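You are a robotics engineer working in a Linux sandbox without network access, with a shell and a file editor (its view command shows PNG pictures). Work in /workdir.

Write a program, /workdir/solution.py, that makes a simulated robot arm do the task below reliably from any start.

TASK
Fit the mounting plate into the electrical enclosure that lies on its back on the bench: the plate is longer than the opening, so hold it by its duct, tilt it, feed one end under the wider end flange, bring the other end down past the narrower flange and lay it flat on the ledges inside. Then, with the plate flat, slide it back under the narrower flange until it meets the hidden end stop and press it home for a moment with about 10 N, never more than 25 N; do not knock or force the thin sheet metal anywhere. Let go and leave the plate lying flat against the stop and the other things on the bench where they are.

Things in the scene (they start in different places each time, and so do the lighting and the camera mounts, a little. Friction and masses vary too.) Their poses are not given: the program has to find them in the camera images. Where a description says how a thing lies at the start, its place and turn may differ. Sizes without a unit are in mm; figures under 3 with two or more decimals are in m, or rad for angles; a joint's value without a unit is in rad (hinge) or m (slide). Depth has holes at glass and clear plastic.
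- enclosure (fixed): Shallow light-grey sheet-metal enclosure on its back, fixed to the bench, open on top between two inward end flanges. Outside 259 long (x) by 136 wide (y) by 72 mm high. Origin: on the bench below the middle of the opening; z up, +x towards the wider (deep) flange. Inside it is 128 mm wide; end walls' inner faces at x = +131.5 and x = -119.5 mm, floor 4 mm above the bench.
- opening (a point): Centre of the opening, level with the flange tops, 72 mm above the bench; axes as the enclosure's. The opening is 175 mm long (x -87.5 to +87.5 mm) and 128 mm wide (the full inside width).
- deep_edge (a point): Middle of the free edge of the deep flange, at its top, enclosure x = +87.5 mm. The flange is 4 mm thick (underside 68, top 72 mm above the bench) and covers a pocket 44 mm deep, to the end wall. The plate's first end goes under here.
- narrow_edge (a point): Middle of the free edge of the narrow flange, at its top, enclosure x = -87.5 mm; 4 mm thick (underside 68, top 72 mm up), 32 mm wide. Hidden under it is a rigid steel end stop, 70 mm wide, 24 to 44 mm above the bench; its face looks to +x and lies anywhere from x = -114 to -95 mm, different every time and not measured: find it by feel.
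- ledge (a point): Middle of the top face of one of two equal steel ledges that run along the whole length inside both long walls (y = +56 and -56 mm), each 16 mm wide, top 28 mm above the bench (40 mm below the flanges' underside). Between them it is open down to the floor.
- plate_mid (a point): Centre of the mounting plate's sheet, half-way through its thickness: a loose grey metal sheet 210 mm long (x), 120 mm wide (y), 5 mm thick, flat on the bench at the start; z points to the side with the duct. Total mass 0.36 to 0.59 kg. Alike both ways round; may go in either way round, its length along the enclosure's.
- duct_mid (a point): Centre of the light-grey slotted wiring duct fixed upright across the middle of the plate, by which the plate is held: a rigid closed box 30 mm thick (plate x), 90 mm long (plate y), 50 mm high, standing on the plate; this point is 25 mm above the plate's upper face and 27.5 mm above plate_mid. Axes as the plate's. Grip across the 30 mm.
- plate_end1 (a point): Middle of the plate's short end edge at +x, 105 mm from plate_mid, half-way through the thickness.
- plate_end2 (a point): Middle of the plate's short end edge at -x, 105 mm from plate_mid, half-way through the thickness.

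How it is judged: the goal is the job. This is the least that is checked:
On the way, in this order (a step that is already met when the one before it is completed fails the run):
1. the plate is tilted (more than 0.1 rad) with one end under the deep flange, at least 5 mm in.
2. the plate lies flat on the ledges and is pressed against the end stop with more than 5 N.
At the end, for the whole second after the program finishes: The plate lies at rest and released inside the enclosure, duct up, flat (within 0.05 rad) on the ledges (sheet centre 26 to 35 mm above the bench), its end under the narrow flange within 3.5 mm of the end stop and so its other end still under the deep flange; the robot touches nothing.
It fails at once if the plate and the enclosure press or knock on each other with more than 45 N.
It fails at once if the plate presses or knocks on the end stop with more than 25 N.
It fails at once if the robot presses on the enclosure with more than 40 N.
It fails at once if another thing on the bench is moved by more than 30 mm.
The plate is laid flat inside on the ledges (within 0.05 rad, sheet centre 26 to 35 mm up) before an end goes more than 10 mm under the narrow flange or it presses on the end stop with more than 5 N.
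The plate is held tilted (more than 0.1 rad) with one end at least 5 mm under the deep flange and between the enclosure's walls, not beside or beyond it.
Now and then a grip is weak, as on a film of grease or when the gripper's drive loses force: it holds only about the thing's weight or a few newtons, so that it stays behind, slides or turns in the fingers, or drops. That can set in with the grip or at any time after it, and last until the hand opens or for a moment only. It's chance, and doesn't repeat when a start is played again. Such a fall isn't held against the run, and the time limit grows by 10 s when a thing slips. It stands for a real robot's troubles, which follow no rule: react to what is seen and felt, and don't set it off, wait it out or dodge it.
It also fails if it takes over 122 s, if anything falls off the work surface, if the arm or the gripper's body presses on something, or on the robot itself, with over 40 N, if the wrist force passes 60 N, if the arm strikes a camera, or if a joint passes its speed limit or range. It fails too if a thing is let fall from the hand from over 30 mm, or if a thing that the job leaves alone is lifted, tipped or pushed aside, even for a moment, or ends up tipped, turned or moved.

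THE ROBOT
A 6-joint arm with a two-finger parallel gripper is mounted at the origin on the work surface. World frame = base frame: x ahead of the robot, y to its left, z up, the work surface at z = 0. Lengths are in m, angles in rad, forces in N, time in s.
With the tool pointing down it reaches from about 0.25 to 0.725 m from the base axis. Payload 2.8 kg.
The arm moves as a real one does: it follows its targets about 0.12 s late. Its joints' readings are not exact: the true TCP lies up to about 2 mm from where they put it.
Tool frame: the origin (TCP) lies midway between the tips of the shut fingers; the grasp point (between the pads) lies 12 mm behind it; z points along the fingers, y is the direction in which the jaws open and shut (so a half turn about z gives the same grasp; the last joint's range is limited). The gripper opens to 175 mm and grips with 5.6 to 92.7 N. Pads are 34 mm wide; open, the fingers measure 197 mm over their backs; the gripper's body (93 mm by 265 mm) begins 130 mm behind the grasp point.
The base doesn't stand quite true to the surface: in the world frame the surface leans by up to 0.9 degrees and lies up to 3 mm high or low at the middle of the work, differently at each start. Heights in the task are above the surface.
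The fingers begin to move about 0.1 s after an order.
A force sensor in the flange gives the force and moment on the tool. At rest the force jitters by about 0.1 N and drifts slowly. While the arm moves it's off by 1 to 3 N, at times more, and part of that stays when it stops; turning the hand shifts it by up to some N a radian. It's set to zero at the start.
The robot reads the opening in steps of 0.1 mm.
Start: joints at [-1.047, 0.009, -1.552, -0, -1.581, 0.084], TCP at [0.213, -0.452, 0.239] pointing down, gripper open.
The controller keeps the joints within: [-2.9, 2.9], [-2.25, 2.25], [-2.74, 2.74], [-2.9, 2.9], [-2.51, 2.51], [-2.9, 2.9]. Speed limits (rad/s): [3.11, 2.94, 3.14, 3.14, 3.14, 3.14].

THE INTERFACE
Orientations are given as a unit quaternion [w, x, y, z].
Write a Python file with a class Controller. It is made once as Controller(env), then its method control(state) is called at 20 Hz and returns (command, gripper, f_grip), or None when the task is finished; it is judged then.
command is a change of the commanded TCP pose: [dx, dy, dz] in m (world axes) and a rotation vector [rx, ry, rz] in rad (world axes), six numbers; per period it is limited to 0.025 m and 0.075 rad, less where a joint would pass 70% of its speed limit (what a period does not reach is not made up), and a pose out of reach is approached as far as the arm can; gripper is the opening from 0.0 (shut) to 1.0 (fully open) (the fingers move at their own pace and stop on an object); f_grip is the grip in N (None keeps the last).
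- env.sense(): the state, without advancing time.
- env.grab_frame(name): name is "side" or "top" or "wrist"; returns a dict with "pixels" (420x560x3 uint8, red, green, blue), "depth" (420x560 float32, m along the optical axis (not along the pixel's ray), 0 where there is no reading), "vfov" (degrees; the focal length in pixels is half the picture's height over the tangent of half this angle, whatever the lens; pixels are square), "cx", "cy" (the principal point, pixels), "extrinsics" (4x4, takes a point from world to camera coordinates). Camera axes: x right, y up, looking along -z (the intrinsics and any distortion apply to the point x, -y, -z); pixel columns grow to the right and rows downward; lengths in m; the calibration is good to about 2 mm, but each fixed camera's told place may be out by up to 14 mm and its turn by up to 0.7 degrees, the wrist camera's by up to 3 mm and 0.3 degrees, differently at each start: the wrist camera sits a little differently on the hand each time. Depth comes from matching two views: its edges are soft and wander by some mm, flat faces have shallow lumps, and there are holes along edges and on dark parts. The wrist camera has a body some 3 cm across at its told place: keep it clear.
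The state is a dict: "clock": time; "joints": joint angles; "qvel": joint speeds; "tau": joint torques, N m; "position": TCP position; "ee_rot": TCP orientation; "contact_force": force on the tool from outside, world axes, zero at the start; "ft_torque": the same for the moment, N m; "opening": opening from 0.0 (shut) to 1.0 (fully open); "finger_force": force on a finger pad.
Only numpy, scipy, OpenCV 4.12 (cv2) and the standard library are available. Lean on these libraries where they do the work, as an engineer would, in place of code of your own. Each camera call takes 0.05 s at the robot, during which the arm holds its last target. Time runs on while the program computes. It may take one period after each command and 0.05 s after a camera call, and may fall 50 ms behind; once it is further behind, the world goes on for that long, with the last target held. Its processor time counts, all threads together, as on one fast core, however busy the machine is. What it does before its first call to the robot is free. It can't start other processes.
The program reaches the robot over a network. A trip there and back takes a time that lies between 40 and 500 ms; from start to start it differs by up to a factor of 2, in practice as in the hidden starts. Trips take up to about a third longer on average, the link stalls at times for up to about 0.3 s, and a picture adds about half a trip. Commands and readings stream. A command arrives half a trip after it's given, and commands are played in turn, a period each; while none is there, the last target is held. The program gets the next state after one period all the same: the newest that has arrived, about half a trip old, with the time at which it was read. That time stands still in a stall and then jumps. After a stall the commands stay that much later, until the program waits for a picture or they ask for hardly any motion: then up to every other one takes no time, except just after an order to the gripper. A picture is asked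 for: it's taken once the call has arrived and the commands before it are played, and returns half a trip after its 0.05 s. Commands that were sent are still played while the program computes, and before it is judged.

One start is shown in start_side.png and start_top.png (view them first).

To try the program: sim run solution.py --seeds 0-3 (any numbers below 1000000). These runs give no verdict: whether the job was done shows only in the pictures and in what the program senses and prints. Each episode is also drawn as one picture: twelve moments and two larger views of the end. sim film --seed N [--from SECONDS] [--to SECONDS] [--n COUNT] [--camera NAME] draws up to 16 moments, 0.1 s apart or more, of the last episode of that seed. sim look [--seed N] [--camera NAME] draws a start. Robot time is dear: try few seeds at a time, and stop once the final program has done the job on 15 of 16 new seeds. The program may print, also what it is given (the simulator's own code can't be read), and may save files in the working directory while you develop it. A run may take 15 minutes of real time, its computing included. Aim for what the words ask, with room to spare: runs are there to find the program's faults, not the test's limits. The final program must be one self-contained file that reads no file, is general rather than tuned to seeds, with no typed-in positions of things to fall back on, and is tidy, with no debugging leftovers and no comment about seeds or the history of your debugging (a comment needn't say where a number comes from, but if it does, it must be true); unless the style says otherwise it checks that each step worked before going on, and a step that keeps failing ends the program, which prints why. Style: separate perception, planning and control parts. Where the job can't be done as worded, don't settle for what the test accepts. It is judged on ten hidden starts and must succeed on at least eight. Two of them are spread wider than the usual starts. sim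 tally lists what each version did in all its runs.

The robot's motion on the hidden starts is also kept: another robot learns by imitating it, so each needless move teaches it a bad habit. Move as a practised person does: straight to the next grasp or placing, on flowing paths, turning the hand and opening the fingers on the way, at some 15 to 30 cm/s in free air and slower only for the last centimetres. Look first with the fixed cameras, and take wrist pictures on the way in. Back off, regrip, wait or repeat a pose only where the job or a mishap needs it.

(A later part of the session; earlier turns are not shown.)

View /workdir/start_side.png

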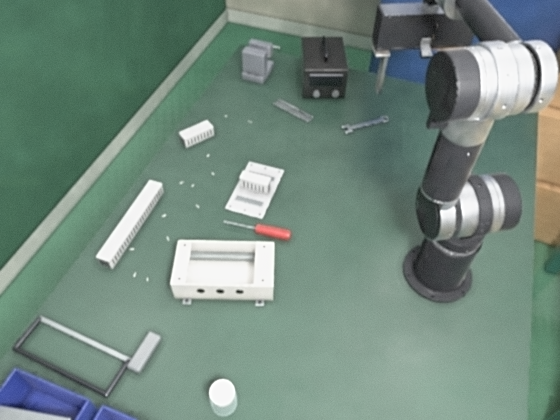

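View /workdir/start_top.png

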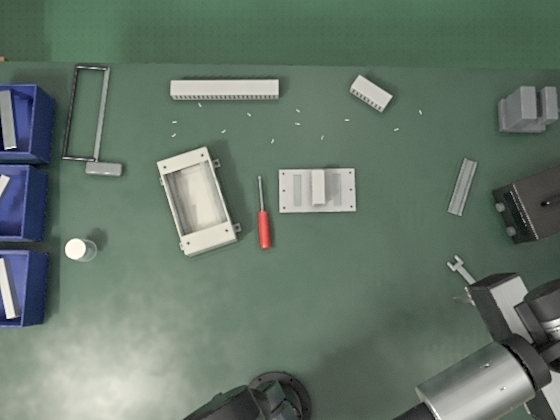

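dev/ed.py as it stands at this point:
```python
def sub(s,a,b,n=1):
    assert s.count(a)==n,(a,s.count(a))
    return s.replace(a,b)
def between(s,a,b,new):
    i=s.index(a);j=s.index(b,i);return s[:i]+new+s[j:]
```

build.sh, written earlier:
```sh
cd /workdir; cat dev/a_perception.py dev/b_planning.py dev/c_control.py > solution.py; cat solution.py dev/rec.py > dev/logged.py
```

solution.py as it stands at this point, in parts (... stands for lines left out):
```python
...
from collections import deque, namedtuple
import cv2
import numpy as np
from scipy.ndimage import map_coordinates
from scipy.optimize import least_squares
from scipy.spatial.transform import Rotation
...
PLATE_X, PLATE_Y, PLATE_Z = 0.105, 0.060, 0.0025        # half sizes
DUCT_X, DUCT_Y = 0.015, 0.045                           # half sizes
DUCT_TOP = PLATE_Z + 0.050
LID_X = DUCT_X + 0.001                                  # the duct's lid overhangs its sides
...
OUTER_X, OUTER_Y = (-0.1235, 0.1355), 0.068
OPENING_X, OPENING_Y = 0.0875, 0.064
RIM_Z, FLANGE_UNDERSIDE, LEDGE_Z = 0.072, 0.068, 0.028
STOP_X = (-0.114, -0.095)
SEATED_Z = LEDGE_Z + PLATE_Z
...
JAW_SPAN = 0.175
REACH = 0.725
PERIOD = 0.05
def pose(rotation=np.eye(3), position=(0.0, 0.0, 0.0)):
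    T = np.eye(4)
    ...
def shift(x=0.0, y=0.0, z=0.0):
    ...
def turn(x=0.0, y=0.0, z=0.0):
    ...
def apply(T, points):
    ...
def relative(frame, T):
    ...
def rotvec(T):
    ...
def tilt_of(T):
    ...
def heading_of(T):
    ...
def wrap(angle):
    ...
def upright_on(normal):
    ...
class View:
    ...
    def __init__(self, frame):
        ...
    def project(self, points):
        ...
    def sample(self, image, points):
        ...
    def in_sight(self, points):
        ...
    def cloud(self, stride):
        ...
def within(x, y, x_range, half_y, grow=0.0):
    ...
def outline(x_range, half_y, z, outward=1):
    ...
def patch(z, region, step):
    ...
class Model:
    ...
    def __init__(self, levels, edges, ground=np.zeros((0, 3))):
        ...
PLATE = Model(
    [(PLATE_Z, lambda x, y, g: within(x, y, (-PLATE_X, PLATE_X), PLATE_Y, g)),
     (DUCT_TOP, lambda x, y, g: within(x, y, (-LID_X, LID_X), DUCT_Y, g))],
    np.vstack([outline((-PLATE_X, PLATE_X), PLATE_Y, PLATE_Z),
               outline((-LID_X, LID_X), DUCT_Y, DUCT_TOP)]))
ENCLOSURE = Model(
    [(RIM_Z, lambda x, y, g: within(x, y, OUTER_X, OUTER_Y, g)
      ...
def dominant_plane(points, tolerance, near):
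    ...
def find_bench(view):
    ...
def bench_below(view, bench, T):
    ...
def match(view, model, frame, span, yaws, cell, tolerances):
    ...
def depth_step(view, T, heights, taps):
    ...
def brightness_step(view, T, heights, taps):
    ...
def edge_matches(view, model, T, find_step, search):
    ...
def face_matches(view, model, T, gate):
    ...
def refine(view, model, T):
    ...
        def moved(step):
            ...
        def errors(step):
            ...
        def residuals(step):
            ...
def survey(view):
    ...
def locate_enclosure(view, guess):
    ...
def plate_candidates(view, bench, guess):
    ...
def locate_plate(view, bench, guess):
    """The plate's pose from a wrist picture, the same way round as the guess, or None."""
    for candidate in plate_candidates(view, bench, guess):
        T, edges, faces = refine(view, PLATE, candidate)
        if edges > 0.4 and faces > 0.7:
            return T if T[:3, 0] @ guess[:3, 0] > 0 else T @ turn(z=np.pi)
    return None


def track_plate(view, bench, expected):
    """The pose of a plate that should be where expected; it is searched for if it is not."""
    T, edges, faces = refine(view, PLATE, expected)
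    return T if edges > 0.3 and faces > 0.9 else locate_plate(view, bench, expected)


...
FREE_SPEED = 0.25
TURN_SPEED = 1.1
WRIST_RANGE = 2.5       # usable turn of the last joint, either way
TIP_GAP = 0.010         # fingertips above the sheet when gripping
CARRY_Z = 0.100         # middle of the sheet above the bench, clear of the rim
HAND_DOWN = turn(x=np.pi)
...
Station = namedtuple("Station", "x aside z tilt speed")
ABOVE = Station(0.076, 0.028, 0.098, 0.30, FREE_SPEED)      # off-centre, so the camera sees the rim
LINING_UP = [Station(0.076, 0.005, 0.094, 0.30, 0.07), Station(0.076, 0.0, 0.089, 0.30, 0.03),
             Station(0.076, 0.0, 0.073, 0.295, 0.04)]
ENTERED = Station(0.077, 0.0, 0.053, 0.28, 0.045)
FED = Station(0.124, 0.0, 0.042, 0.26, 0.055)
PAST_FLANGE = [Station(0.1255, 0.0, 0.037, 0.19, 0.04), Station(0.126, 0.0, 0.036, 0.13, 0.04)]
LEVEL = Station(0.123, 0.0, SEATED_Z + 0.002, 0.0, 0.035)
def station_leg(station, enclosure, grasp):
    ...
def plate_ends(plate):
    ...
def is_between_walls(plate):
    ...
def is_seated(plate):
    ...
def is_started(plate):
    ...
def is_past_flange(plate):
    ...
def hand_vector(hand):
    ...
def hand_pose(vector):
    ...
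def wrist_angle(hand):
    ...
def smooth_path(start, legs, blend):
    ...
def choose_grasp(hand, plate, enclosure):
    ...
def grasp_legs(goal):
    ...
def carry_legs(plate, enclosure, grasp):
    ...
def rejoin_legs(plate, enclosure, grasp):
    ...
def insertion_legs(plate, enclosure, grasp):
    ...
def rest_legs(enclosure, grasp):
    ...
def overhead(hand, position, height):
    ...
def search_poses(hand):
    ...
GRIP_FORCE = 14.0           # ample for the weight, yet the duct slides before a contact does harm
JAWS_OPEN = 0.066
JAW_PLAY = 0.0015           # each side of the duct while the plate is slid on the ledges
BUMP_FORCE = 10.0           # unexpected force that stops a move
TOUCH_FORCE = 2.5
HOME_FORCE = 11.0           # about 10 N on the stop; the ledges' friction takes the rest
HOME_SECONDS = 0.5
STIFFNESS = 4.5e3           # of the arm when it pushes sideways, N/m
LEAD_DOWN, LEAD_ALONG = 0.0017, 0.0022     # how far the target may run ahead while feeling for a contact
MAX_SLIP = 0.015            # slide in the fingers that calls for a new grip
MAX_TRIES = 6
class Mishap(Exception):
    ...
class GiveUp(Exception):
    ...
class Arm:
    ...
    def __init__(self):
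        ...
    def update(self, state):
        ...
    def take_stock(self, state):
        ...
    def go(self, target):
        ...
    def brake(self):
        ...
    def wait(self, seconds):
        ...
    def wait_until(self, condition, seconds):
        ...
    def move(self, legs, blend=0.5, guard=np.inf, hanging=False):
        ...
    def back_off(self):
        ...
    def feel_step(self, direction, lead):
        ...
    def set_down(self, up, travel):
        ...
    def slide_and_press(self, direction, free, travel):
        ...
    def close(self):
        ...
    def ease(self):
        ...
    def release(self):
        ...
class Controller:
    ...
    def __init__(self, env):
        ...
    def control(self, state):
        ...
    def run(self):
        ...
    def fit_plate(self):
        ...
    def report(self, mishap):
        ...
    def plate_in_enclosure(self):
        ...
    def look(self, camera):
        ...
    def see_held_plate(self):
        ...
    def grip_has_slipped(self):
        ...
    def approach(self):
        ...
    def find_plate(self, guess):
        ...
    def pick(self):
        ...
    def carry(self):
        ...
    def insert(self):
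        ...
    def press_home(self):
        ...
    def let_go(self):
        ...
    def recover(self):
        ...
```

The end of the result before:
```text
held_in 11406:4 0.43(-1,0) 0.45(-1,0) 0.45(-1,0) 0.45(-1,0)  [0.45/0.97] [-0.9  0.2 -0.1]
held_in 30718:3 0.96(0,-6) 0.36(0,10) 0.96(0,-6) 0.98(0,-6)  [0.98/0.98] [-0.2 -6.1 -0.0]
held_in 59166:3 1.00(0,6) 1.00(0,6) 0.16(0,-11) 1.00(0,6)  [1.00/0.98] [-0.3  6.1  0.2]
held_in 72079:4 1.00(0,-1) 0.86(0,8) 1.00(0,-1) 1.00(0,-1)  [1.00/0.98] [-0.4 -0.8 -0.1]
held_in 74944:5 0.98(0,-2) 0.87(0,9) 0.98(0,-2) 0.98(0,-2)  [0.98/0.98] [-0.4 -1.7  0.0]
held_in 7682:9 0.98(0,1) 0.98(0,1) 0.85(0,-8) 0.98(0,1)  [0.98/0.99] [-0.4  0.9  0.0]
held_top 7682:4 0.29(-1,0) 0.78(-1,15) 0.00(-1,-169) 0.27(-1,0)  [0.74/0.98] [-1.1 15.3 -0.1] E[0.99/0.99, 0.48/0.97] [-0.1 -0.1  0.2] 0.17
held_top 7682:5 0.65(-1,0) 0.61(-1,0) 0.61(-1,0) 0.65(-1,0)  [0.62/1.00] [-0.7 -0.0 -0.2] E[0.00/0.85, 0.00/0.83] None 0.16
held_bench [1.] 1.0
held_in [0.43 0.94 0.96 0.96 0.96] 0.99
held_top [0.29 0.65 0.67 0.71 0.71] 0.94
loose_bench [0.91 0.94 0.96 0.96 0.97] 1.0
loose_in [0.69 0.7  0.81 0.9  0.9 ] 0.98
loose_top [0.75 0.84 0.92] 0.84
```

```bash
cd /workdir; python3 - <<'E'
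import sys;sys.path.insert(0,'dev')
from ed import *
s=open('dev/a_perception.py').read()
s=sub(s,"edges > 0.3 and faces > 0.9","edges > 0.55 and faces > 0.9")
s=sub(s,"edges > 0.4 and faces > 0.7","edges > 0.4 and faces > 0.8")
open('dev/a_perception.py','w').write(s)
E
sh dev/build.sh; sed -n '1,/^# Planning/p' solution.py; sim run solution.py --seeds 1000-1005
```

```text
"""Fit the mounting plate into the enclosure and press it against the hidden end stop.

Perception  finds the enclosure and the plate in the pictures.
Planning    turns those poses into paths for the hand.
Control     plays the paths, feels for contacts and checks each step.

Lengths are in m, angles in rad, forces in N; poses are 4x4 matrices.
"""
from collections import deque, namedtuple

import cv2
import numpy as np
from scipy.ndimage import map_coordinates
from scipy.optimize import least_squares
from scipy.spatial.transform import Rotation

cv2.setNumThreads(1)

# The plate, in its own frame (origin in the middle of the sheet).
PLATE_X, PLATE_Y, PLATE_Z = 0.105, 0.060, 0.0025        # half sizes
DUCT_X, DUCT_Y = 0.015, 0.045                           # half sizes
DUCT_TOP = PLATE_Z + 0.050
LID_X = DUCT_X + 0.001                                  # the duct's lid overhangs its sides

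# The enclosure, in its own frame (origin on the bench below the middle of the opening).
OUTER_X, OUTER_Y = (-0.1235, 0.1355), 0.068
OPENING_X, OPENING_Y = 0.0875, 0.064
RIM_Z, FLANGE_UNDERSIDE, LEDGE_Z = 0.072, 0.068, 0.028
STOP_X = (-0.114, -0.095)
SEATED_Z = LEDGE_Z + PLATE_Z

# The robot.
JAW_SPAN = 0.175
REACH = 0.725
PERIOD = 0.05


def pose(rotation=np.eye(3), position=(0.0, 0.0, 0.0)):
    T = np.eye(4)
    T[:3, :3], T[:3, 3] = rotation, position
    return T


def shift(x=0.0, y=0.0, z=0.0):
    return pose(position=(x, y, z))


def turn(x=0.0, y=0.0, z=0.0):
    return pose(Rotation.from_rotvec((x, y, z)).as_matrix())


def apply(T, points):
    return np.asarray(points) @ T[:3, :3].T + T[:3, 3]


def relative(frame, T):
    return np.linalg.inv(frame) @ T


def rotvec(T):
    return Rotation.from_matrix(T[:3, :3]).as_rotvec()


def tilt_of(T):
    return np.arccos(np.clip(T[2, 2], -1.0, 1.0))


def heading_of(T):
    return np.arctan2(T[1, 0], T[0, 0])


def wrap(angle):
    return (angle + np.pi) % (2 * np.pi) - np.pi


def upright_on(normal):
    """The least rotation that takes the z axis to this normal."""
    return pose(Rotation.align_vectors([normal], [[0, 0, 1]])[0].as_matrix())


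# ======================================================================================
# Perception
# ======================================================================================

class View:
    """One camera frame, with a world point (NaN at holes) for every pixel."""

    def __init__(self, frame):
        depth = np.where(frame["depth"] > 0, frame["depth"], np.nan)
        self.focal = depth.shape[0] / 2 / np.tan(np.radians(frame["vfov"]) / 2)
        self.centre = np.array([frame["cx"], frame["cy"]])
        self.to_camera = np.asarray(frame["extrinsics"], float)
        rows, cols = np.indices(depth.shape)
        rays = np.dstack([(cols - self.centre[0]) / self.focal,
                          (self.centre[1] - rows) / self.focal, -np.ones(depth.shape)])
        self.points = apply(np.linalg.inv(self.to_camera), rays * depth[..., None]).astype(np.float32)
        self.nearest = cv2.erode(np.nan_to_num(depth, nan=10.0), np.ones((9, 9), np.uint8))
        grey = cv2.cvtColor(frame["pixels"], cv2.COLOR_RGB2GRAY).astype(np.float32)
        self.grey = cv2.GaussianBlur(grey, (0, 0), 0.7)

    def project(self, points):
        q = apply(self.to_camera, points)
        return self.centre + self.focal * q[..., :2] * (1, -1) / -q[..., 2:]

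    def sample(self, image, points):
        """Values of a per-pixel image where the world points appear; NaN outside the picture."""
        uv = np.rint(self.project(points)).astype(int)
        inside = ((uv >= 0) & (uv < image.shape[1::-1])).all(-1)
        values = np.full(uv.shape[:-1] + image.shape[2:], np.nan, np.float32)
        values[inside] = image[uv[inside][:, 1], uv[inside][:, 0]]
        return values

    def in_sight(self, points):
        """Which of the world points have nothing in front of them."""
        return self.sample(self.nearest, points) > -apply(self.to_camera, points)[:, 2] - 0.008

    def cloud(self, stride):
        points = self.points[::stride, ::stride].reshape(-1, 3)
        return points[np.isfinite(points[:, 0])].astype(float)


def within(x, y, x_range, half_y, grow=0.0):
    return (x > x_range[0] - grow) & (x < x_range[1] + grow) & (abs(y) < half_y + grow)


def outline(x_range, half_y, z, outward=1):
    """Rows of [point, direction off the face] round a horizontal rectangle."""
    xs = np.arange(x_range[0] + 0.004, x_range[1] - 0.003, 0.003)
    ys = np.arange(-half_y + 0.004, half_y - 0.003, 0.003)
    return np.array([(x, s * half_y, z, 0, s * outward, 0) for s in (-1, 1) for x in xs] +
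                    [(x, y, z, s * outward, 0, 0) for x, s in zip(x_range, (-1, 1)) for y in ys])


def patch(z, region, step):
    """A grid of points on the horizontal face where region(x, y) holds."""
    x, y = np.mgrid[-0.25:0.25:step, -0.25:0.25:step] + step / 2
    keep = region(x, y)
    return np.c_[x[keep], y[keep], np.full(keep.sum(), z)]


class Model:
    """What a thing looks like from above.

    levels: (height, solid(x, y, grow)) for each of its upward faces.
    edges:  outline rows of those faces.
    ground: points of the bench round it, if it is fixed to the bench.
    """

    def __init__(self, levels, edges, ground=np.zeros((0, 3))):
        self.levels, self.edges = levels, edges
        faces = [patch(z, lambda x, y: solid(x, y, -0.007), 0.006) for z, solid in levels]
        self.faces = np.vstack(faces + [ground])
        self.radius = np.hypot(edges[:, 0], edges[:, 1]).max() + 0.012


PLATE = Model(
    [(PLATE_Z, lambda x, y, g: within(x, y, (-PLATE_X, PLATE_X), PLATE_Y, g)),
     (DUCT_TOP, lambda x, y, g: within(x, y, (-LID_X, LID_X), DUCT_Y, g))],
    np.vstack([outline((-PLATE_X, PLATE_X), PLATE_Y, PLATE_Z),
               outline((-LID_X, LID_X), DUCT_Y, DUCT_TOP)]))

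ENCLOSURE = Model(
    [(RIM_Z, lambda x, y, g: within(x, y, OUTER_X, OUTER_Y, g)
      & ~within(x, y, (-OPENING_X, OPENING_X), OPENING_Y, -g))],
    np.vstack([outline(OUTER_X, OUTER_Y, RIM_Z),
               outline((-OPENING_X, OPENING_X), OPENING_Y, RIM_Z, outward=-1)]),
    patch(0.0, lambda x, y: within(x, y, OUTER_X, OUTER_Y, 0.12)
          & ~within(x, y, OUTER_X, OUTER_Y, 0.03), 0.015))


def dominant_plane(points, tolerance, near):
    """RANSAC: the frame of the best-supported plane, with its origin next to `near`, and its inliers."""
    a, b, c = points[np.random.default_rng(0).integers(len(points), size=(3, 150))]
    normals = np.cross(b - a, c - a)
    normals /= np.linalg.norm(normals, axis=1, keepdims=True) + 1e-12
    support = abs(points @ normals.T - (a * normals).sum(1)) < tolerance
    inliers = support[:, np.argmax(support.sum(0) * (abs(normals[:, 2]) > 0.5))]
    for _ in range(3):
        middle = points[inliers].mean(0)
        normal = np.linalg.eigh(np.cov(points[inliers].T))[1][:, 0]
        normal *= np.sign(normal[2])
        inliers = abs((points - middle) @ normal) < tolerance
    return shift(*(near - ((near - middle) @ normal) * normal)) @ upright_on(normal), inliers


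def find_bench(view):
    """A frame on the bench in the middle of the arm's reach, from a view of the whole bench."""
    points = view.cloud(6)
    points = points[(abs(points[:, 2]) < 0.05) & (np.hypot(points[:, 0], points[:, 1]) < REACH + 0.1)]
    return dominant_plane(points, 0.006, np.array([REACH / 2, 0.0, 0.0]))[0]


def bench_below(view, bench, T):
    """The pose T laid flat on the bench, whose slope is known and whose height is taken from this view."""
    normal, near = bench[:3, 2], T[:3, 3]
    points = view.cloud(4)
    points = points[(abs(points[:, 2]) < 0.025) & (np.linalg.norm((points - near)[:, :2], axis=1) < 0.22)]
    height = np.median(points @ normal) if len(points) else bench[:3, 3] @ normal
    return shift(*(near + (height - near @ normal) * normal)) @ upright_on(normal) @ turn(z=heading_of(T))


def match(view, model, frame, span, yaws, cell, tolerances):
    """Slide and turn the model in the xy plane of `frame`; return the best pose and its score (up to 1).

    Each level of the model is compared with a map that is +1 where the camera sees a surface at
    that level, -1 where it sees past the level, and 0 where the level is hidden.
    """
    n = int(model.radius / cell) + 1
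    nx, ny = np.ceil(np.broadcast_to(span, 2) / cell).astype(int)
    y, x = np.mgrid[-n - ny:n + ny + 1, -n - nx:n + nx + 1] * cell
    height = (view.points @ frame[:3, 2] - frame[:3, 3] @ frame[:3, 2]).astype(np.float32)
    maps = []
    for (z, _), tolerance in zip(model.levels, np.broadcast_to(tolerances, len(model.levels))):
        above = view.sample(height, apply(frame, np.dstack([x, y, np.full(x.shape, z)]))) - z
        maps.append((abs(above) < tolerance).astype(np.float32) - (above <= -tolerance))
    y, x = np.mgrid[-n:n + 1, -n:n + 1] * cell
    best, best_score = frame, -np.inf
    for yaw in yaws:
        u, v = np.cos(yaw) * x + np.sin(yaw) * y, np.cos(yaw) * y - np.sin(yaw) * x
        scores = 0
        for level_map, (_, solid) in zip(maps, model.levels):
            template = 2 * solid(u, v, 0.0).astype(np.float32) - solid(u, v, 0.012)
            scores = scores + cv2.matchTemplate(level_map, template / abs(template).sum(), cv2.TM_CCORR)
        _, score, _, (col, row) = cv2.minMaxLoc(scores / len(maps))
        if score > best_score:
            best, best_score = frame @ shift((col - nx) * cell, (row - ny) * cell) @ turn(z=yaw), score
    return best, best_score


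def depth_step(view, T, heights, taps):
    """For each row of taps across an edge, the index where the face's depth ends, and whether it does."""
    cols, rows = np.clip(np.rint(taps[:, :, 1]), 0, np.subtract(view.grey.shape[::-1], 1)).astype(int).T
    above = (view.points[rows.T, cols.T] - T[:3, 3]) @ T[:3, 2] - heights[:, None]
    on_face = np.cumsum((abs(above) < 0.003) * 1 - (above <= -0.003), axis=1)
    top = on_face.max(1)
    first, last = on_face.argmax(1), on_face.shape[1] - 1 - on_face[:, ::-1].argmax(1)
    return (first + last) // 2, (top >= 6) & (top - on_face[:, -1] >= 6)


def brightness_step(view, T, heights, taps):
    """For each row of taps across an edge, the index of the strongest step near its middle, and
    whether there is one. A face is usually brighter than what lies beside and below it."""
    profile = map_coordinates(view.grey, [taps[..., 1], taps[..., 0]], order=1, mode="nearest").mean(2)
    fall = profile[:, :-8] - profile[:, 8:]
    strength = np.maximum(fall, -0.6 * fall)
    peak = np.argmax(strength * np.exp(-0.5 * np.linspace(-1, 1, fall.shape[1]) ** 2), axis=1)
    return peak + 4, (strength[np.arange(len(peak)), peak] > 4) & (peak > 0) & (peak < fall.shape[1] - 1)


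def edge_matches(view, model, T, find_step, search):
    """The model's edge rows in sight and, for each, the pixel of the step found within `search` pixels,
    the edge's normal in the picture and whether a step was found."""
    edges = model.edges[view.in_sight(apply(T, model.edges[:, :3]))]
    points, off_face = edges[:, :3], edges[:, 3:]
    uv = view.project(apply(T, points))
    along = view.project(apply(T, points + 0.001 * np.cross((0, 0, 1), off_face))) - uv
    along /= np.linalg.norm(along, axis=1, keepdims=True)
    normal = along[:, ::-1] * (-1, 1)
    offsets = np.arange(-search - 1, search + 1.01, 0.25)
    taps = (uv[:, None, None] + offsets[:, None, None] * normal[:, None, None]
            + np.array([-1.5, 0, 1.5])[:, None] * along[:, None, None])
    index, found = find_step(view, T, points[:, 2], taps)
    return edges, uv + offsets[index, None] * normal, normal, found


def face_matches(view, model, T, gate):
    """Measured points on the model's faces, the height each should have, and how many were in sight."""
    world = apply(T, model.faces)
    measured = view.sample(view.points, world)
    seen = view.in_sight(world) & np.isfinite(measured[:, 0])
    measured, heights = measured[seen], model.faces[seen, 2]
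    close = abs(apply(np.linalg.inv(T), measured)[:, 2] - heights) < gate
    return measured[close], heights[close], seen.sum()


def refine(view, model, T):
    """Fit all six degrees of freedom to the faces' depth and to the edges: first the soft but unmistakable
    edges in depth, then the sharp ones in brightness.

    Returns the pose and the shares of the edges and of the faces in sight that agree with it. Lengthwise
    and crosswise edges are counted apart and the worse share is given, as a fit can be off along one alone.
    """
    for find_step, search, scatter, gate in ((depth_step, 20, 3.0, 0.008), (depth_step, 10, 2.0, 0.004),
                                             (brightness_step, 4, 1.0, 0.003), (brightness_step, 2, 0.8, 0.003)):
        edges, targets, normals, found = edge_matches(view, model, T, find_step, search)
        points, targets, normals = edges[found, :3], targets[found], normals[found]
        measured, heights, faces_seen = face_matches(view, model, T, gate)
        if len(measured) < 30:
            return T, 0.0, 0.0

        def moved(step):
            return T @ shift(*step[:3]) @ turn(*step[3:])

        def errors(step):
            M = moved(step)
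            return (((view.project(apply(M, points)) - targets) * normals).sum(1),
                    (measured - M[:3, 3]) @ M[:3, 2] - heights)

        def residuals(step):
            pixels, depths = errors(step)
            return np.r_[pixels / scatter, depths / 0.001, step[:3] / 0.004, step[3:] / 0.04]

        step = least_squares(residuals, np.zeros(6), loss="cauchy", x_scale=[1, 1, 1, 10, 10, 10],
                             ftol=1e-4, max_nfev=15).x
        pixels, depths = errors(step)
        T = moved(step)
    found[found] = abs(pixels) < 1.3
    shares = [found[runs].mean() for runs in (edges[:, 3] == 0, edges[:, 4] == 0) if runs.sum() >= 20]
    return T, min(shares, default=0.0), (abs(depths) < 0.002).sum() / faces_seen


def survey(view):
    """Rough poses of the enclosure and the plate from a fixed camera; None for one not found."""
    bench = find_bench(view)
    found = []
    # The rim's depth edges are soft: a wide tolerance keeps the flanges at their true widths.
    for model, circle, tolerance, least in ((ENCLOSURE, 360, 0.028, 0.45), (PLATE, 180, 0.009, 0.47)):
        T, _ = match(view, model, bench, (REACH / 2, REACH), np.radians(np.arange(0, circle, 8)), 0.006, 0.009)
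        yaws = [np.radians(a + b) for a in range(0, circle, 180) for b in range(-8, 9, 2)]
        T, score = match(view, model, T, 0.02, yaws, 0.0025, tolerance)
        found.append(T if score > least else None)
    return found


def locate_enclosure(view, guess):
    """The enclosure's pose from a wrist picture, or None. It is tried both ways round."""
    frame = bench_below(view, guess, guess)
    fits = []
    for way_round, bonus in ((0, 0.05), (180, 0.0)):
        T, _ = match(view, ENCLOSURE, frame, 0.035, np.radians(way_round + np.arange(-6, 6.1, 1.5)), 0.002, 0.005)
        T, edges, faces = refine(view, ENCLOSURE, T)
        if edges > 0.5 and faces > 0.7:
            fits.append((edges + bonus, T))
    return max(fits, key=lambda fit: fit[0])[1] if fits else None


def plate_candidates(view, bench, guess):
    """Poses to try for the plate, the likeliest first."""
    near, tolerances = guess[:3, 3], (0.0035, 0.015)
    bench = bench_below(view, bench, guess)
    lying = bench @ shift(z=PLATE_Z)
    close = [match(view, PLATE, frame, 0.06, np.radians(np.arange(-8, 9, 2)), 0.003, tolerances)
             for frame in (guess, lying)]
    yield max(close, key=lambda found: found[1])[0]
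    frames = [lying]
    points = view.cloud(3)
    height = apply(np.linalg.inv(bench), points)[:, 2]
    points = points[(height > 0.008) & (height < 0.16) & (np.linalg.norm(points - near, axis=1) < 0.22)]
    while len(frames) < 4 and len(points) > 200:
        plane, inliers = dominant_plane(points, 0.0015, near)
        frames.append(plane @ shift(z=-PLATE_Z))
        points = points[~inliers]
    rough = [match(view, PLATE, frame, 0.17, np.radians(np.arange(0, 180, 6)), 0.005, tolerances)
             for frame in frames]
    for T, _ in sorted(rough, key=lambda found: -found[1])[:2]:
        yield match(view, PLATE, T, 0.016, np.radians(np.arange(-6, 7, 1.5)), 0.002, tolerances)[0]


def locate_plate(view, bench, guess):
    """The plate's pose from a wrist picture, the same way round as the guess, or None."""
    for candidate in plate_candidates(view, bench, guess):
        T, edges, faces = refine(view, PLATE, candidate)
        if edges > 0.4 and faces > 0.8:
            return T if T[:3, 0] @ guess[:3, 0] > 0 else T @ turn(z=np.pi)
    return None


def track_plate(view, bench, expected):
    """The pose of a plate that should be where expected; it is searched for if it is not."""
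    T, edges, faces = refine(view, PLATE, expected)
    return T if edges > 0.55 and faces > 0.9 else locate_plate(view, bench, expected)


# ======================================================================================
# Planning
seed 1000: ran (25.13 s, 0.37 s of it while the program computed)
  peaks (forces smoothed over 0.04 s; joint_speed as a share of its limit): {'wrist_N': 13.47, 'joint_speed': 0.24}
  printed:
    Pressed home with 10.2 N at x = -97.3 mm.
    Done: the plate lies against the end stop.
seed 1001: ran (25.43 s, 0.17 s of it while the program computed)
  peaks (forces smoothed over 0.04 s; joint_speed as a share of its limit): {'wrist_N': 13.58, 'joint_speed': 0.25}
  printed:
    Pressed home with 10.2 N at x = -109.9 mm.
    Done: the plate lies against the end stop.
seed 1002: ran (24.76 s, 0.26 s of it while the program computed)
  peaks (forces smoothed over 0.04 s; joint_speed as a share of its limit): {'wrist_N': 13.39, 'joint_speed': 0.24}
  printed:
    Pressed home with 10.2 N at x = -106.9 mm.
    Done: the plate lies against the end stop.
seed 1003: ran (21.98 s, 0.35 s of it while the program computed)
  peaks (forces smoothed over 0.04 s; joint_speed as a share of its limit): {'wrist_N': 14.27, 'joint_speed': 0.23}
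  printed:
    Pressed home with 10.3 N at x = -99.7 mm.
    Done: the plate lies against the end stop.
seed 1004: ran (20.89 s, 0.37 s of it while the program computed)
  peaks (forces smoothed over 0.04 s; joint_speed as a share of its limit): {'wrist_N': 13.32, 'joint_speed': 0.27}
  printed:
    Pressed home with 10.4 N at x = -99.0 mm.
    Done: the plate lies against the end stop.
seed 1005: ran (22.37 s, 0.22 s of it while the program computed)
  peaks (forces smoothed over 0.04 s; joint_speed as a share of its limit): {'wrist_N': 12.54, 'joint_speed': 0.25}
  printed:
    Pressed home with 10.6 N at x = -107.3 mm.
    Done: the plate lies against the end stop.
seed 1000 drawn, picture: /workdir/pics/film_39_1000.png
seed 1001 drawn, picture: /workdir/pics/film_39_1001.png
seed 1002 drawn, picture: /workdir/pics/film_39_1002.png
seed 1003 drawn, picture: /workdir/pics/film_39_1003.png
seed 1004 drawn, picture: /workdir/pics/film_39_1004.png
seed 1005 drawn, picture: /workdir/pics/film_39_1005.png
6 run
```

```bash
cd /workdir; python3 - <<'E'
import sys,pickle;sys.path.insert(0,'.')
from solution import *
log,fr=pickle.load(open('data/r_59166.pkl','rb'));v=View(fr[2][1])
print(refine(v,PLATE,shift(2,2,0))[1:],locate_plate(v,np.eye(4),shift(.2,-.5,0)),locate_enclosure(v,shift(.2,-.5,0)))
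E
sim run solution.py --seeds 1006-1015 | grep -v drawn; python3 - <<'E'
import cv2,glob,numpy as np
I=[cv2.imread(sorted(glob.glob(f'/workdir/pics/film_*_{s}.png'))[-1])[675:1125,:600] for s in range(1000,1016)]
I=[cv2.resize(i,(480,360)) for i in I]
cv2.imwrite('/workdir/pics/ends.png',np.vstack([np.hstack(I[i:i+4]) for i in range(0,16,4)]))
E
```

View /workdir/pics/ends.png

```text
(0.0, 0.0) None None
seed 1006: ran (25.12 s, 0.24 s of it while the program computed)
  peaks (forces smoothed over 0.04 s; joint_speed as a share of its limit): {'wrist_N': 13.3, 'joint_speed': 0.26}
  printed:
    Pressed home with 10.0 N at x = -104.3 mm.
    Done: the plate lies against the end stop.
seed 1007: ran (25.01 s, 0.25 s of it while the program computed)
  peaks (forces smoothed over 0.04 s; joint_speed as a share of its limit): {'wrist_N': 12.78, 'joint_speed': 0.27}
  printed:
    Pressed home with 10.0 N at x = -112.6 mm.
    Done: the plate lies against the end stop.
seed 1008: ran (29.82 s, 0.2 s of it while the program computed)
  peaks (forces smoothed over 0.04 s; joint_speed as a share of its limit): {'wrist_N': 11.7, 'joint_speed': 0.22}
  printed:
    At 7.5 s the plate slipped out of the fingers.
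    Pressed home with 10.8 N at x = -107.3 mm.
    Done: the plate lies against the end stop.
seed 1009: ran (26.05 s, 0.37 s of it while the program computed)
  peaks (forces smoothed over 0.04 s; joint_speed as a share of its limit): {'wrist_N': 13.58, 'joint_speed': 0.2}
  printed:
    Pressed home with 11.3 N at x = -110.2 mm.
    Done: the plate lies against the end stop.
seed 1010: ran (29.46 s, 0.3 s of it while the program computed)
  peaks (forces smoothed over 0.04 s; joint_speed as a share of its limit): {'wrist_N': 12.7, 'joint_speed': 0.25}
  printed:
    At 8.0 s the plate slipped out of the fingers.
    Pressed home with 11.2 N at x = -100.6 mm.
    Done: the plate lies against the end stop.
seed 1011: ran (26.72 s, 0.23 s of it while the program computed)
  peaks (forces smoothed over 0.04 s; joint_speed as a share of its limit): {'wrist_N': 13.68, 'joint_speed': 0.22}
  printed:
    Pressed home with 10.5 N at x = -103.8 mm.
    Done: the plate lies against the end stop.
seed 1012: ran (21.12 s, 0.33 s of it while the program computed)
  peaks (forces smoothed over 0.04 s; joint_speed as a share of its limit): {'wrist_N': 12.89, 'joint_speed': 0.2}
  printed:
    Pressed home with 10.3 N at x = -100.3 mm.
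    Done: the plate lies against the end stop.
seed 1013: ran (21.7 s, 0.31 s of it while the program computed)
  peaks (forces smoothed over 0.04 s; joint_speed as a share of its limit): {'wrist_N': 12.75, 'joint_speed': 0.2}
  printed:
    Pressed home with 10.1 N at x = -102.3 mm.
    Done: the plate lies against the end stop.
seed 1014: ran (22.75 s, 0.25 s of it while the program computed)
  peaks (forces smoothed over 0.04 s; joint_speed as a share of its limit): {'wrist_N': 11.03, 'joint_speed': 0.24}
  printed:
    Pressed home with 9.9 N at x = -102.6 mm.
    Done: the plate lies against the end stop.
seed 1015: ran (23.01 s, 0.33 s of it while the program computed)
  peaks (forces smoothed over 0.04 s; joint_speed as a share of its limit): {'wrist_N': 13.37, 'joint_speed': 0.22}
  printed:
    Pressed home with 9.8 N at x = -106.7 mm.
    Done: the plate lies against the end stop.
10 run
```

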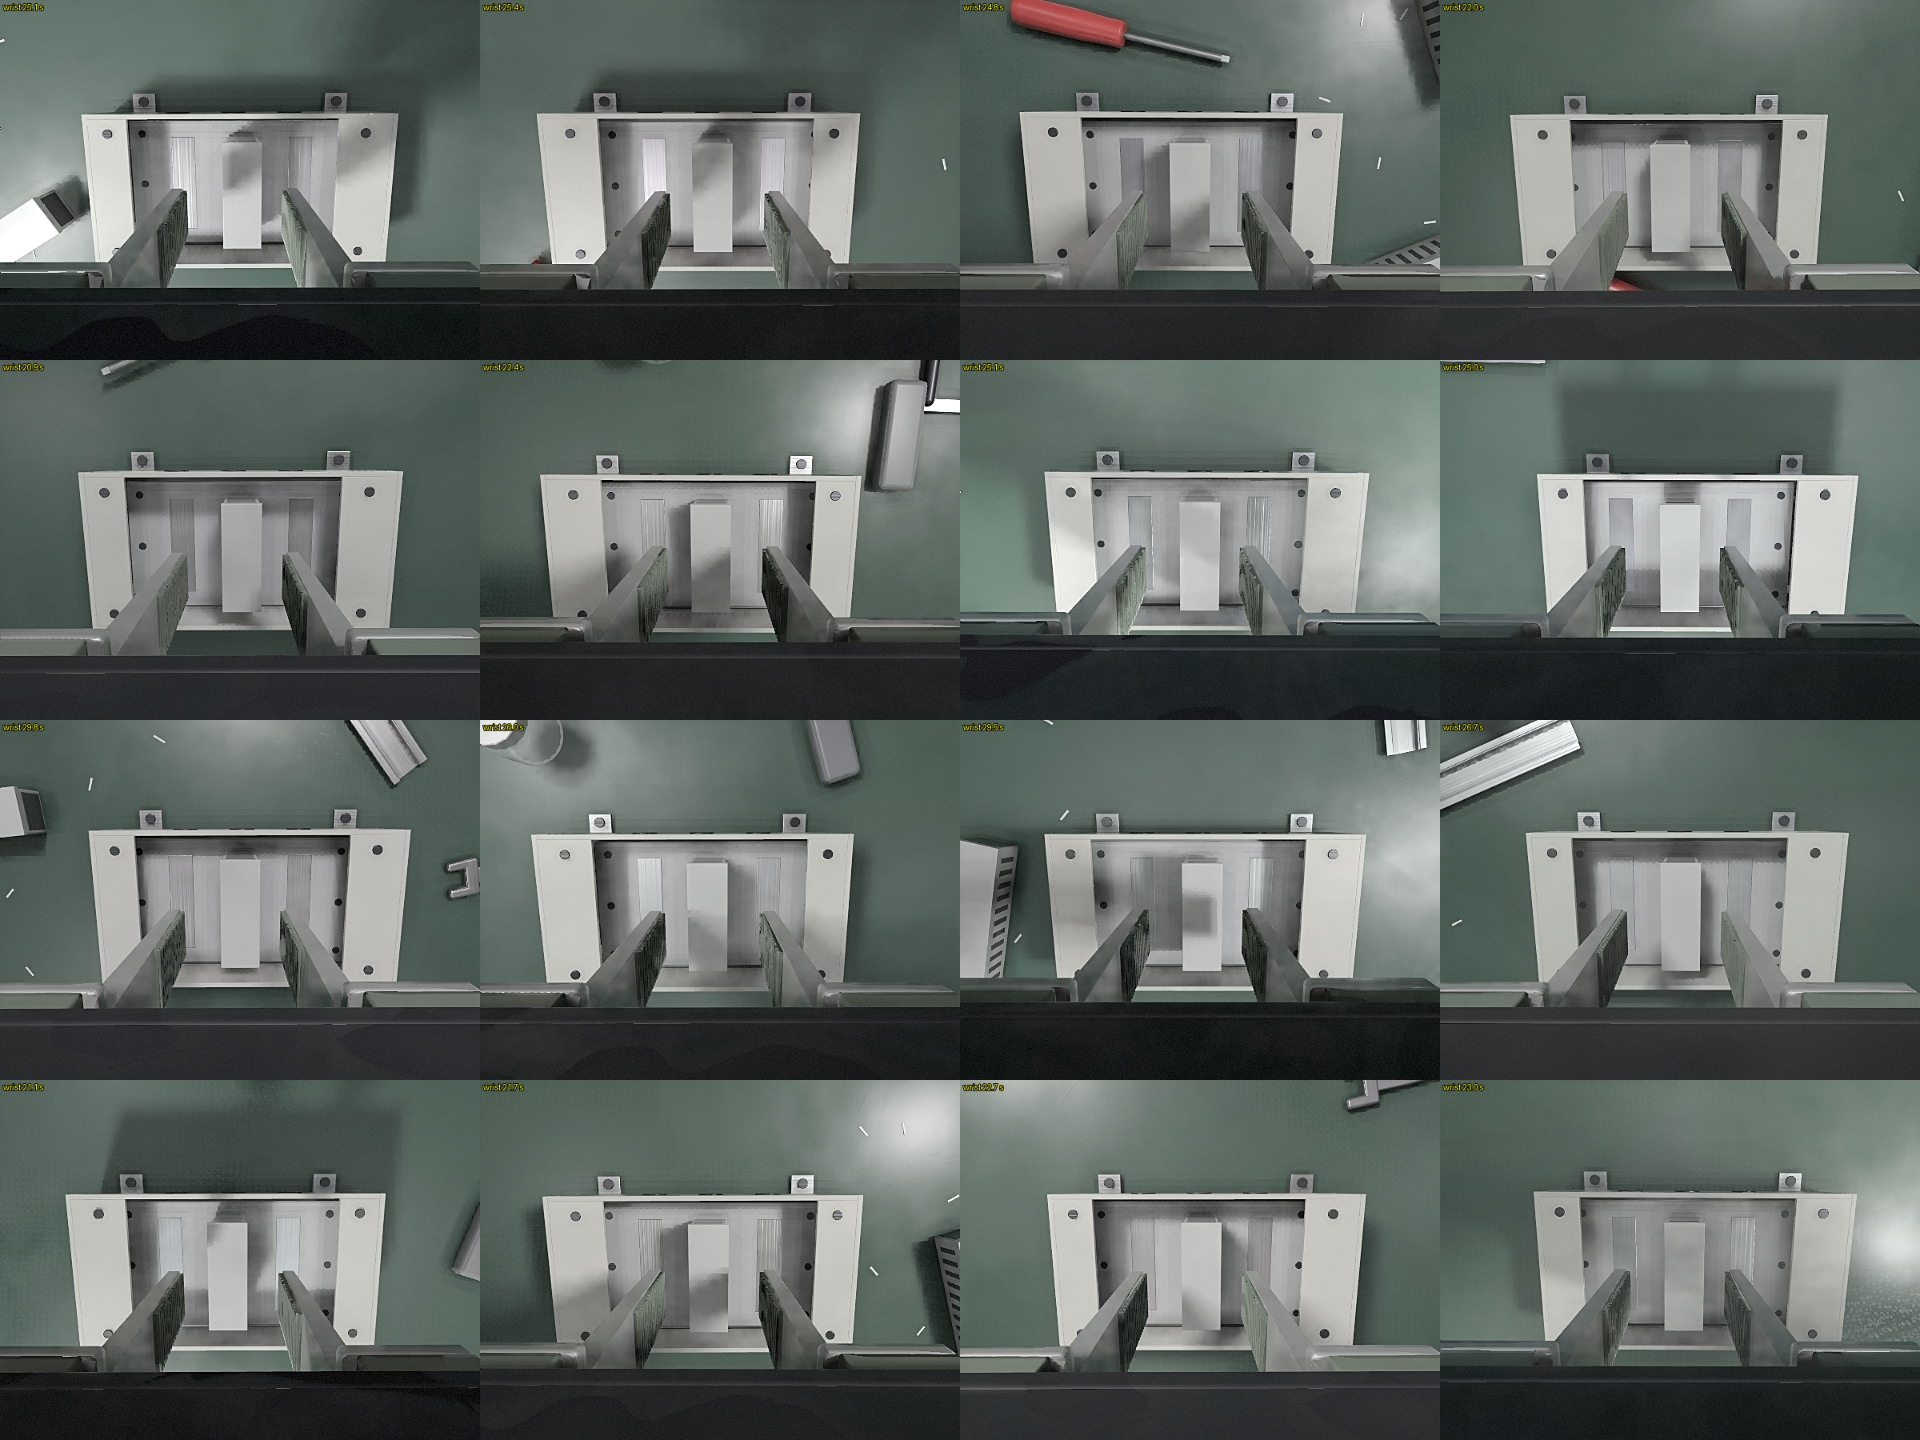

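```bash
cd /workdir; sim tally | tail -12; sim film --seed 1008 --from 6 --to 11.5 --n 12 --camera side; sim film --seed 1010 --from 6.4 --to 11.9 --n 12 --camera side; python3 - <<'E'
import cv2,glob,numpy as np
cv2.imwrite('/workdir/pics/w0.png',np.vstack([cv2.imread(sorted(glob.glob(f'/workdir/pics/part_*_{s}.png'))[-1]) for s in (1008,1010)]))
E
grep -n -i -E "seed|debug|pickle|open\(" solution.py; wc -l solution.py
```

View /workdir/pics/w0.png

```text
version 12, dev/faulty.py: 1 runs, on seeds 17; peak wrist force 49 N, highest fall 15 mm, largest shift of a thing to be left alone 0 mm
version 13, dev/faulty.py: 1 runs, on seeds 18; peak wrist force 14 N, highest fall 0 mm, largest shift of a thing to be left alone 0 mm
version 14, dev/faulty.py: 1 runs, on seeds 19; peak wrist force 14 N, highest fall 26 mm, largest shift of a thing to be left alone 0 mm
version 15, dev/faulty.py: 1 runs, on seeds 20; peak wrist force 30 N, highest fall 0 mm, largest shift of a thing to be left alone 0 mm
version 16, dev/shallow.py: 1 runs, on seeds 21; peak wrist force 12 N, highest fall 0 mm, largest shift of a thing to be left alone 0 mm
version 17, dev/faulty.py: 1 runs, on seeds 22; peak wrist force 7 N, highest fall 24 mm, largest shift of a thing to be left alone 20 mm
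version 18, dev/faulty.py: 1 runs, on seeds 23; peak wrist force 13 N, highest fall 26 mm, largest shift of a thing to be left alone 21 mm
version 19, dev/faulty.py: 1 runs, on seeds 20; peak wrist force 30 N, highest fall 0 mm, largest shift of a thing to be left alone 0 mm
version 20, dev/faulty.py: 1 runs, on seeds 22; peak wrist force 14 N, highest fall 11 mm, largest shift of a thing to be left alone 0 mm
version 21, dev/faulty.py: 1 runs, on seeds 24; peak wrist force 12 N, highest fall 85 mm, largest shift of a thing to be left alone 0 mm
version 22, dev/faulty.py: 1 runs, on seeds 25; peak wrist force 13 N, highest fall 63 mm, largest shift of a thing to be left alone 26 mm
version 23, solution.py as it stands: 16 runs, on seeds 1000-1015; peak wrist force 14 N, highest fall 0 mm, largest shift of a thing to be left alone 0 mm
picture: /workdir/pics/part_1_1008.png
picture: /workdir/pics/part_2_1010.png
883 solution.py
```

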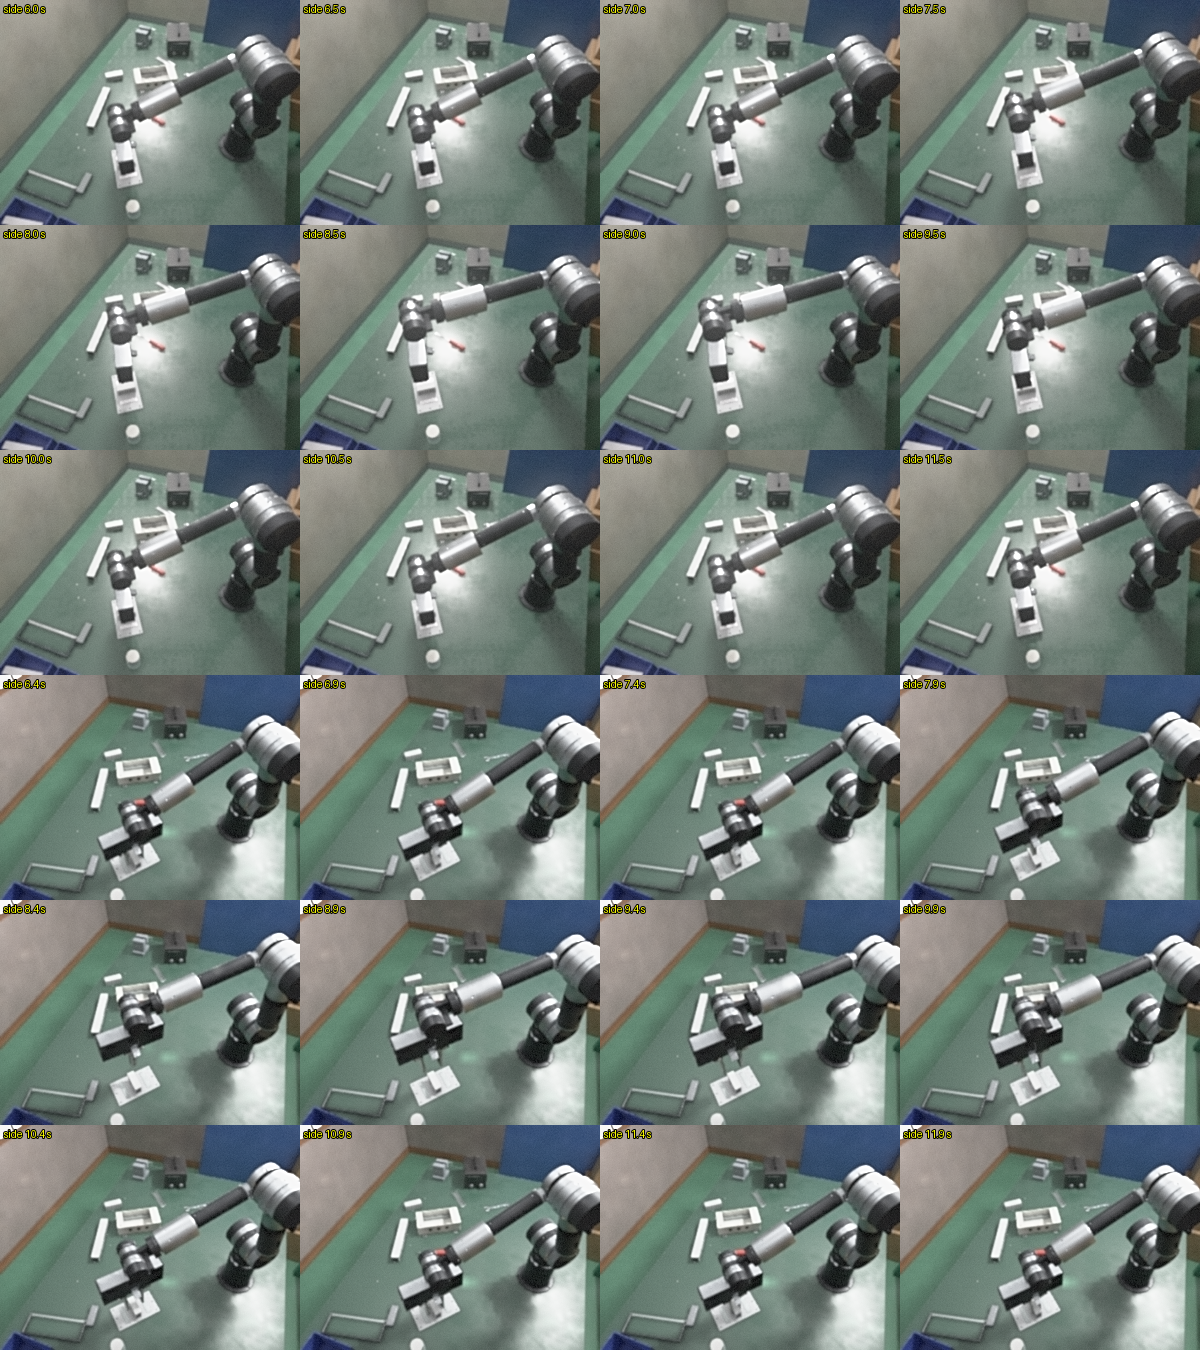

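```bash
cd /workdir; sim tally | head -11
```

```text
versions 1-11: 22 runs
version 12, dev/faulty.py: 1 runs, on seeds 17; peak wrist force 49 N, highest fall 15 mm, largest shift of a thing to be left alone 0 mm
version 13, dev/faulty.py: 1 runs, on seeds 18; peak wrist force 14 N, highest fall 0 mm, largest shift of a thing to be left alone 0 mm
version 14, dev/faulty.py: 1 runs, on seeds 19; peak wrist force 14 N, highest fall 26 mm, largest shift of a thing to be left alone 0 mm
version 15, dev/faulty.py: 1 runs, on seeds 20; peak wrist force 30 N, highest fall 0 mm, largest shift of a thing to be left alone 0 mm
version 16, dev/shallow.py: 1 runs, on seeds 21; peak wrist force 12 N, highest fall 0 mm, largest shift of a thing to be left alone 0 mm
version 17, dev/faulty.py: 1 runs, on seeds 22; peak wrist force 7 N, highest fall 24 mm, largest shift of a thing to be left alone 20 mm
version 18, dev/faulty.py: 1 runs, on seeds 23; peak wrist force 13 N, highest fall 26 mm, largest shift of a thing to be left alone 21 mm
version 19, dev/faulty.py: 1 runs, on seeds 20; peak wrist force 30 N, highest fall 0 mm, largest shift of a thing to be left alone 0 mm
version 20, dev/faulty.py: 1 runs, on seeds 22; peak wrist force 14 N, highest fall 11 mm, largest shift of a thing to be left alone 0 mm
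version 21, dev/faulty.py: 1 runs, on seeds 24; peak wrist force 12 N, highest fall 85 mm, largest shift of a thing to be left alone 0 mm
```

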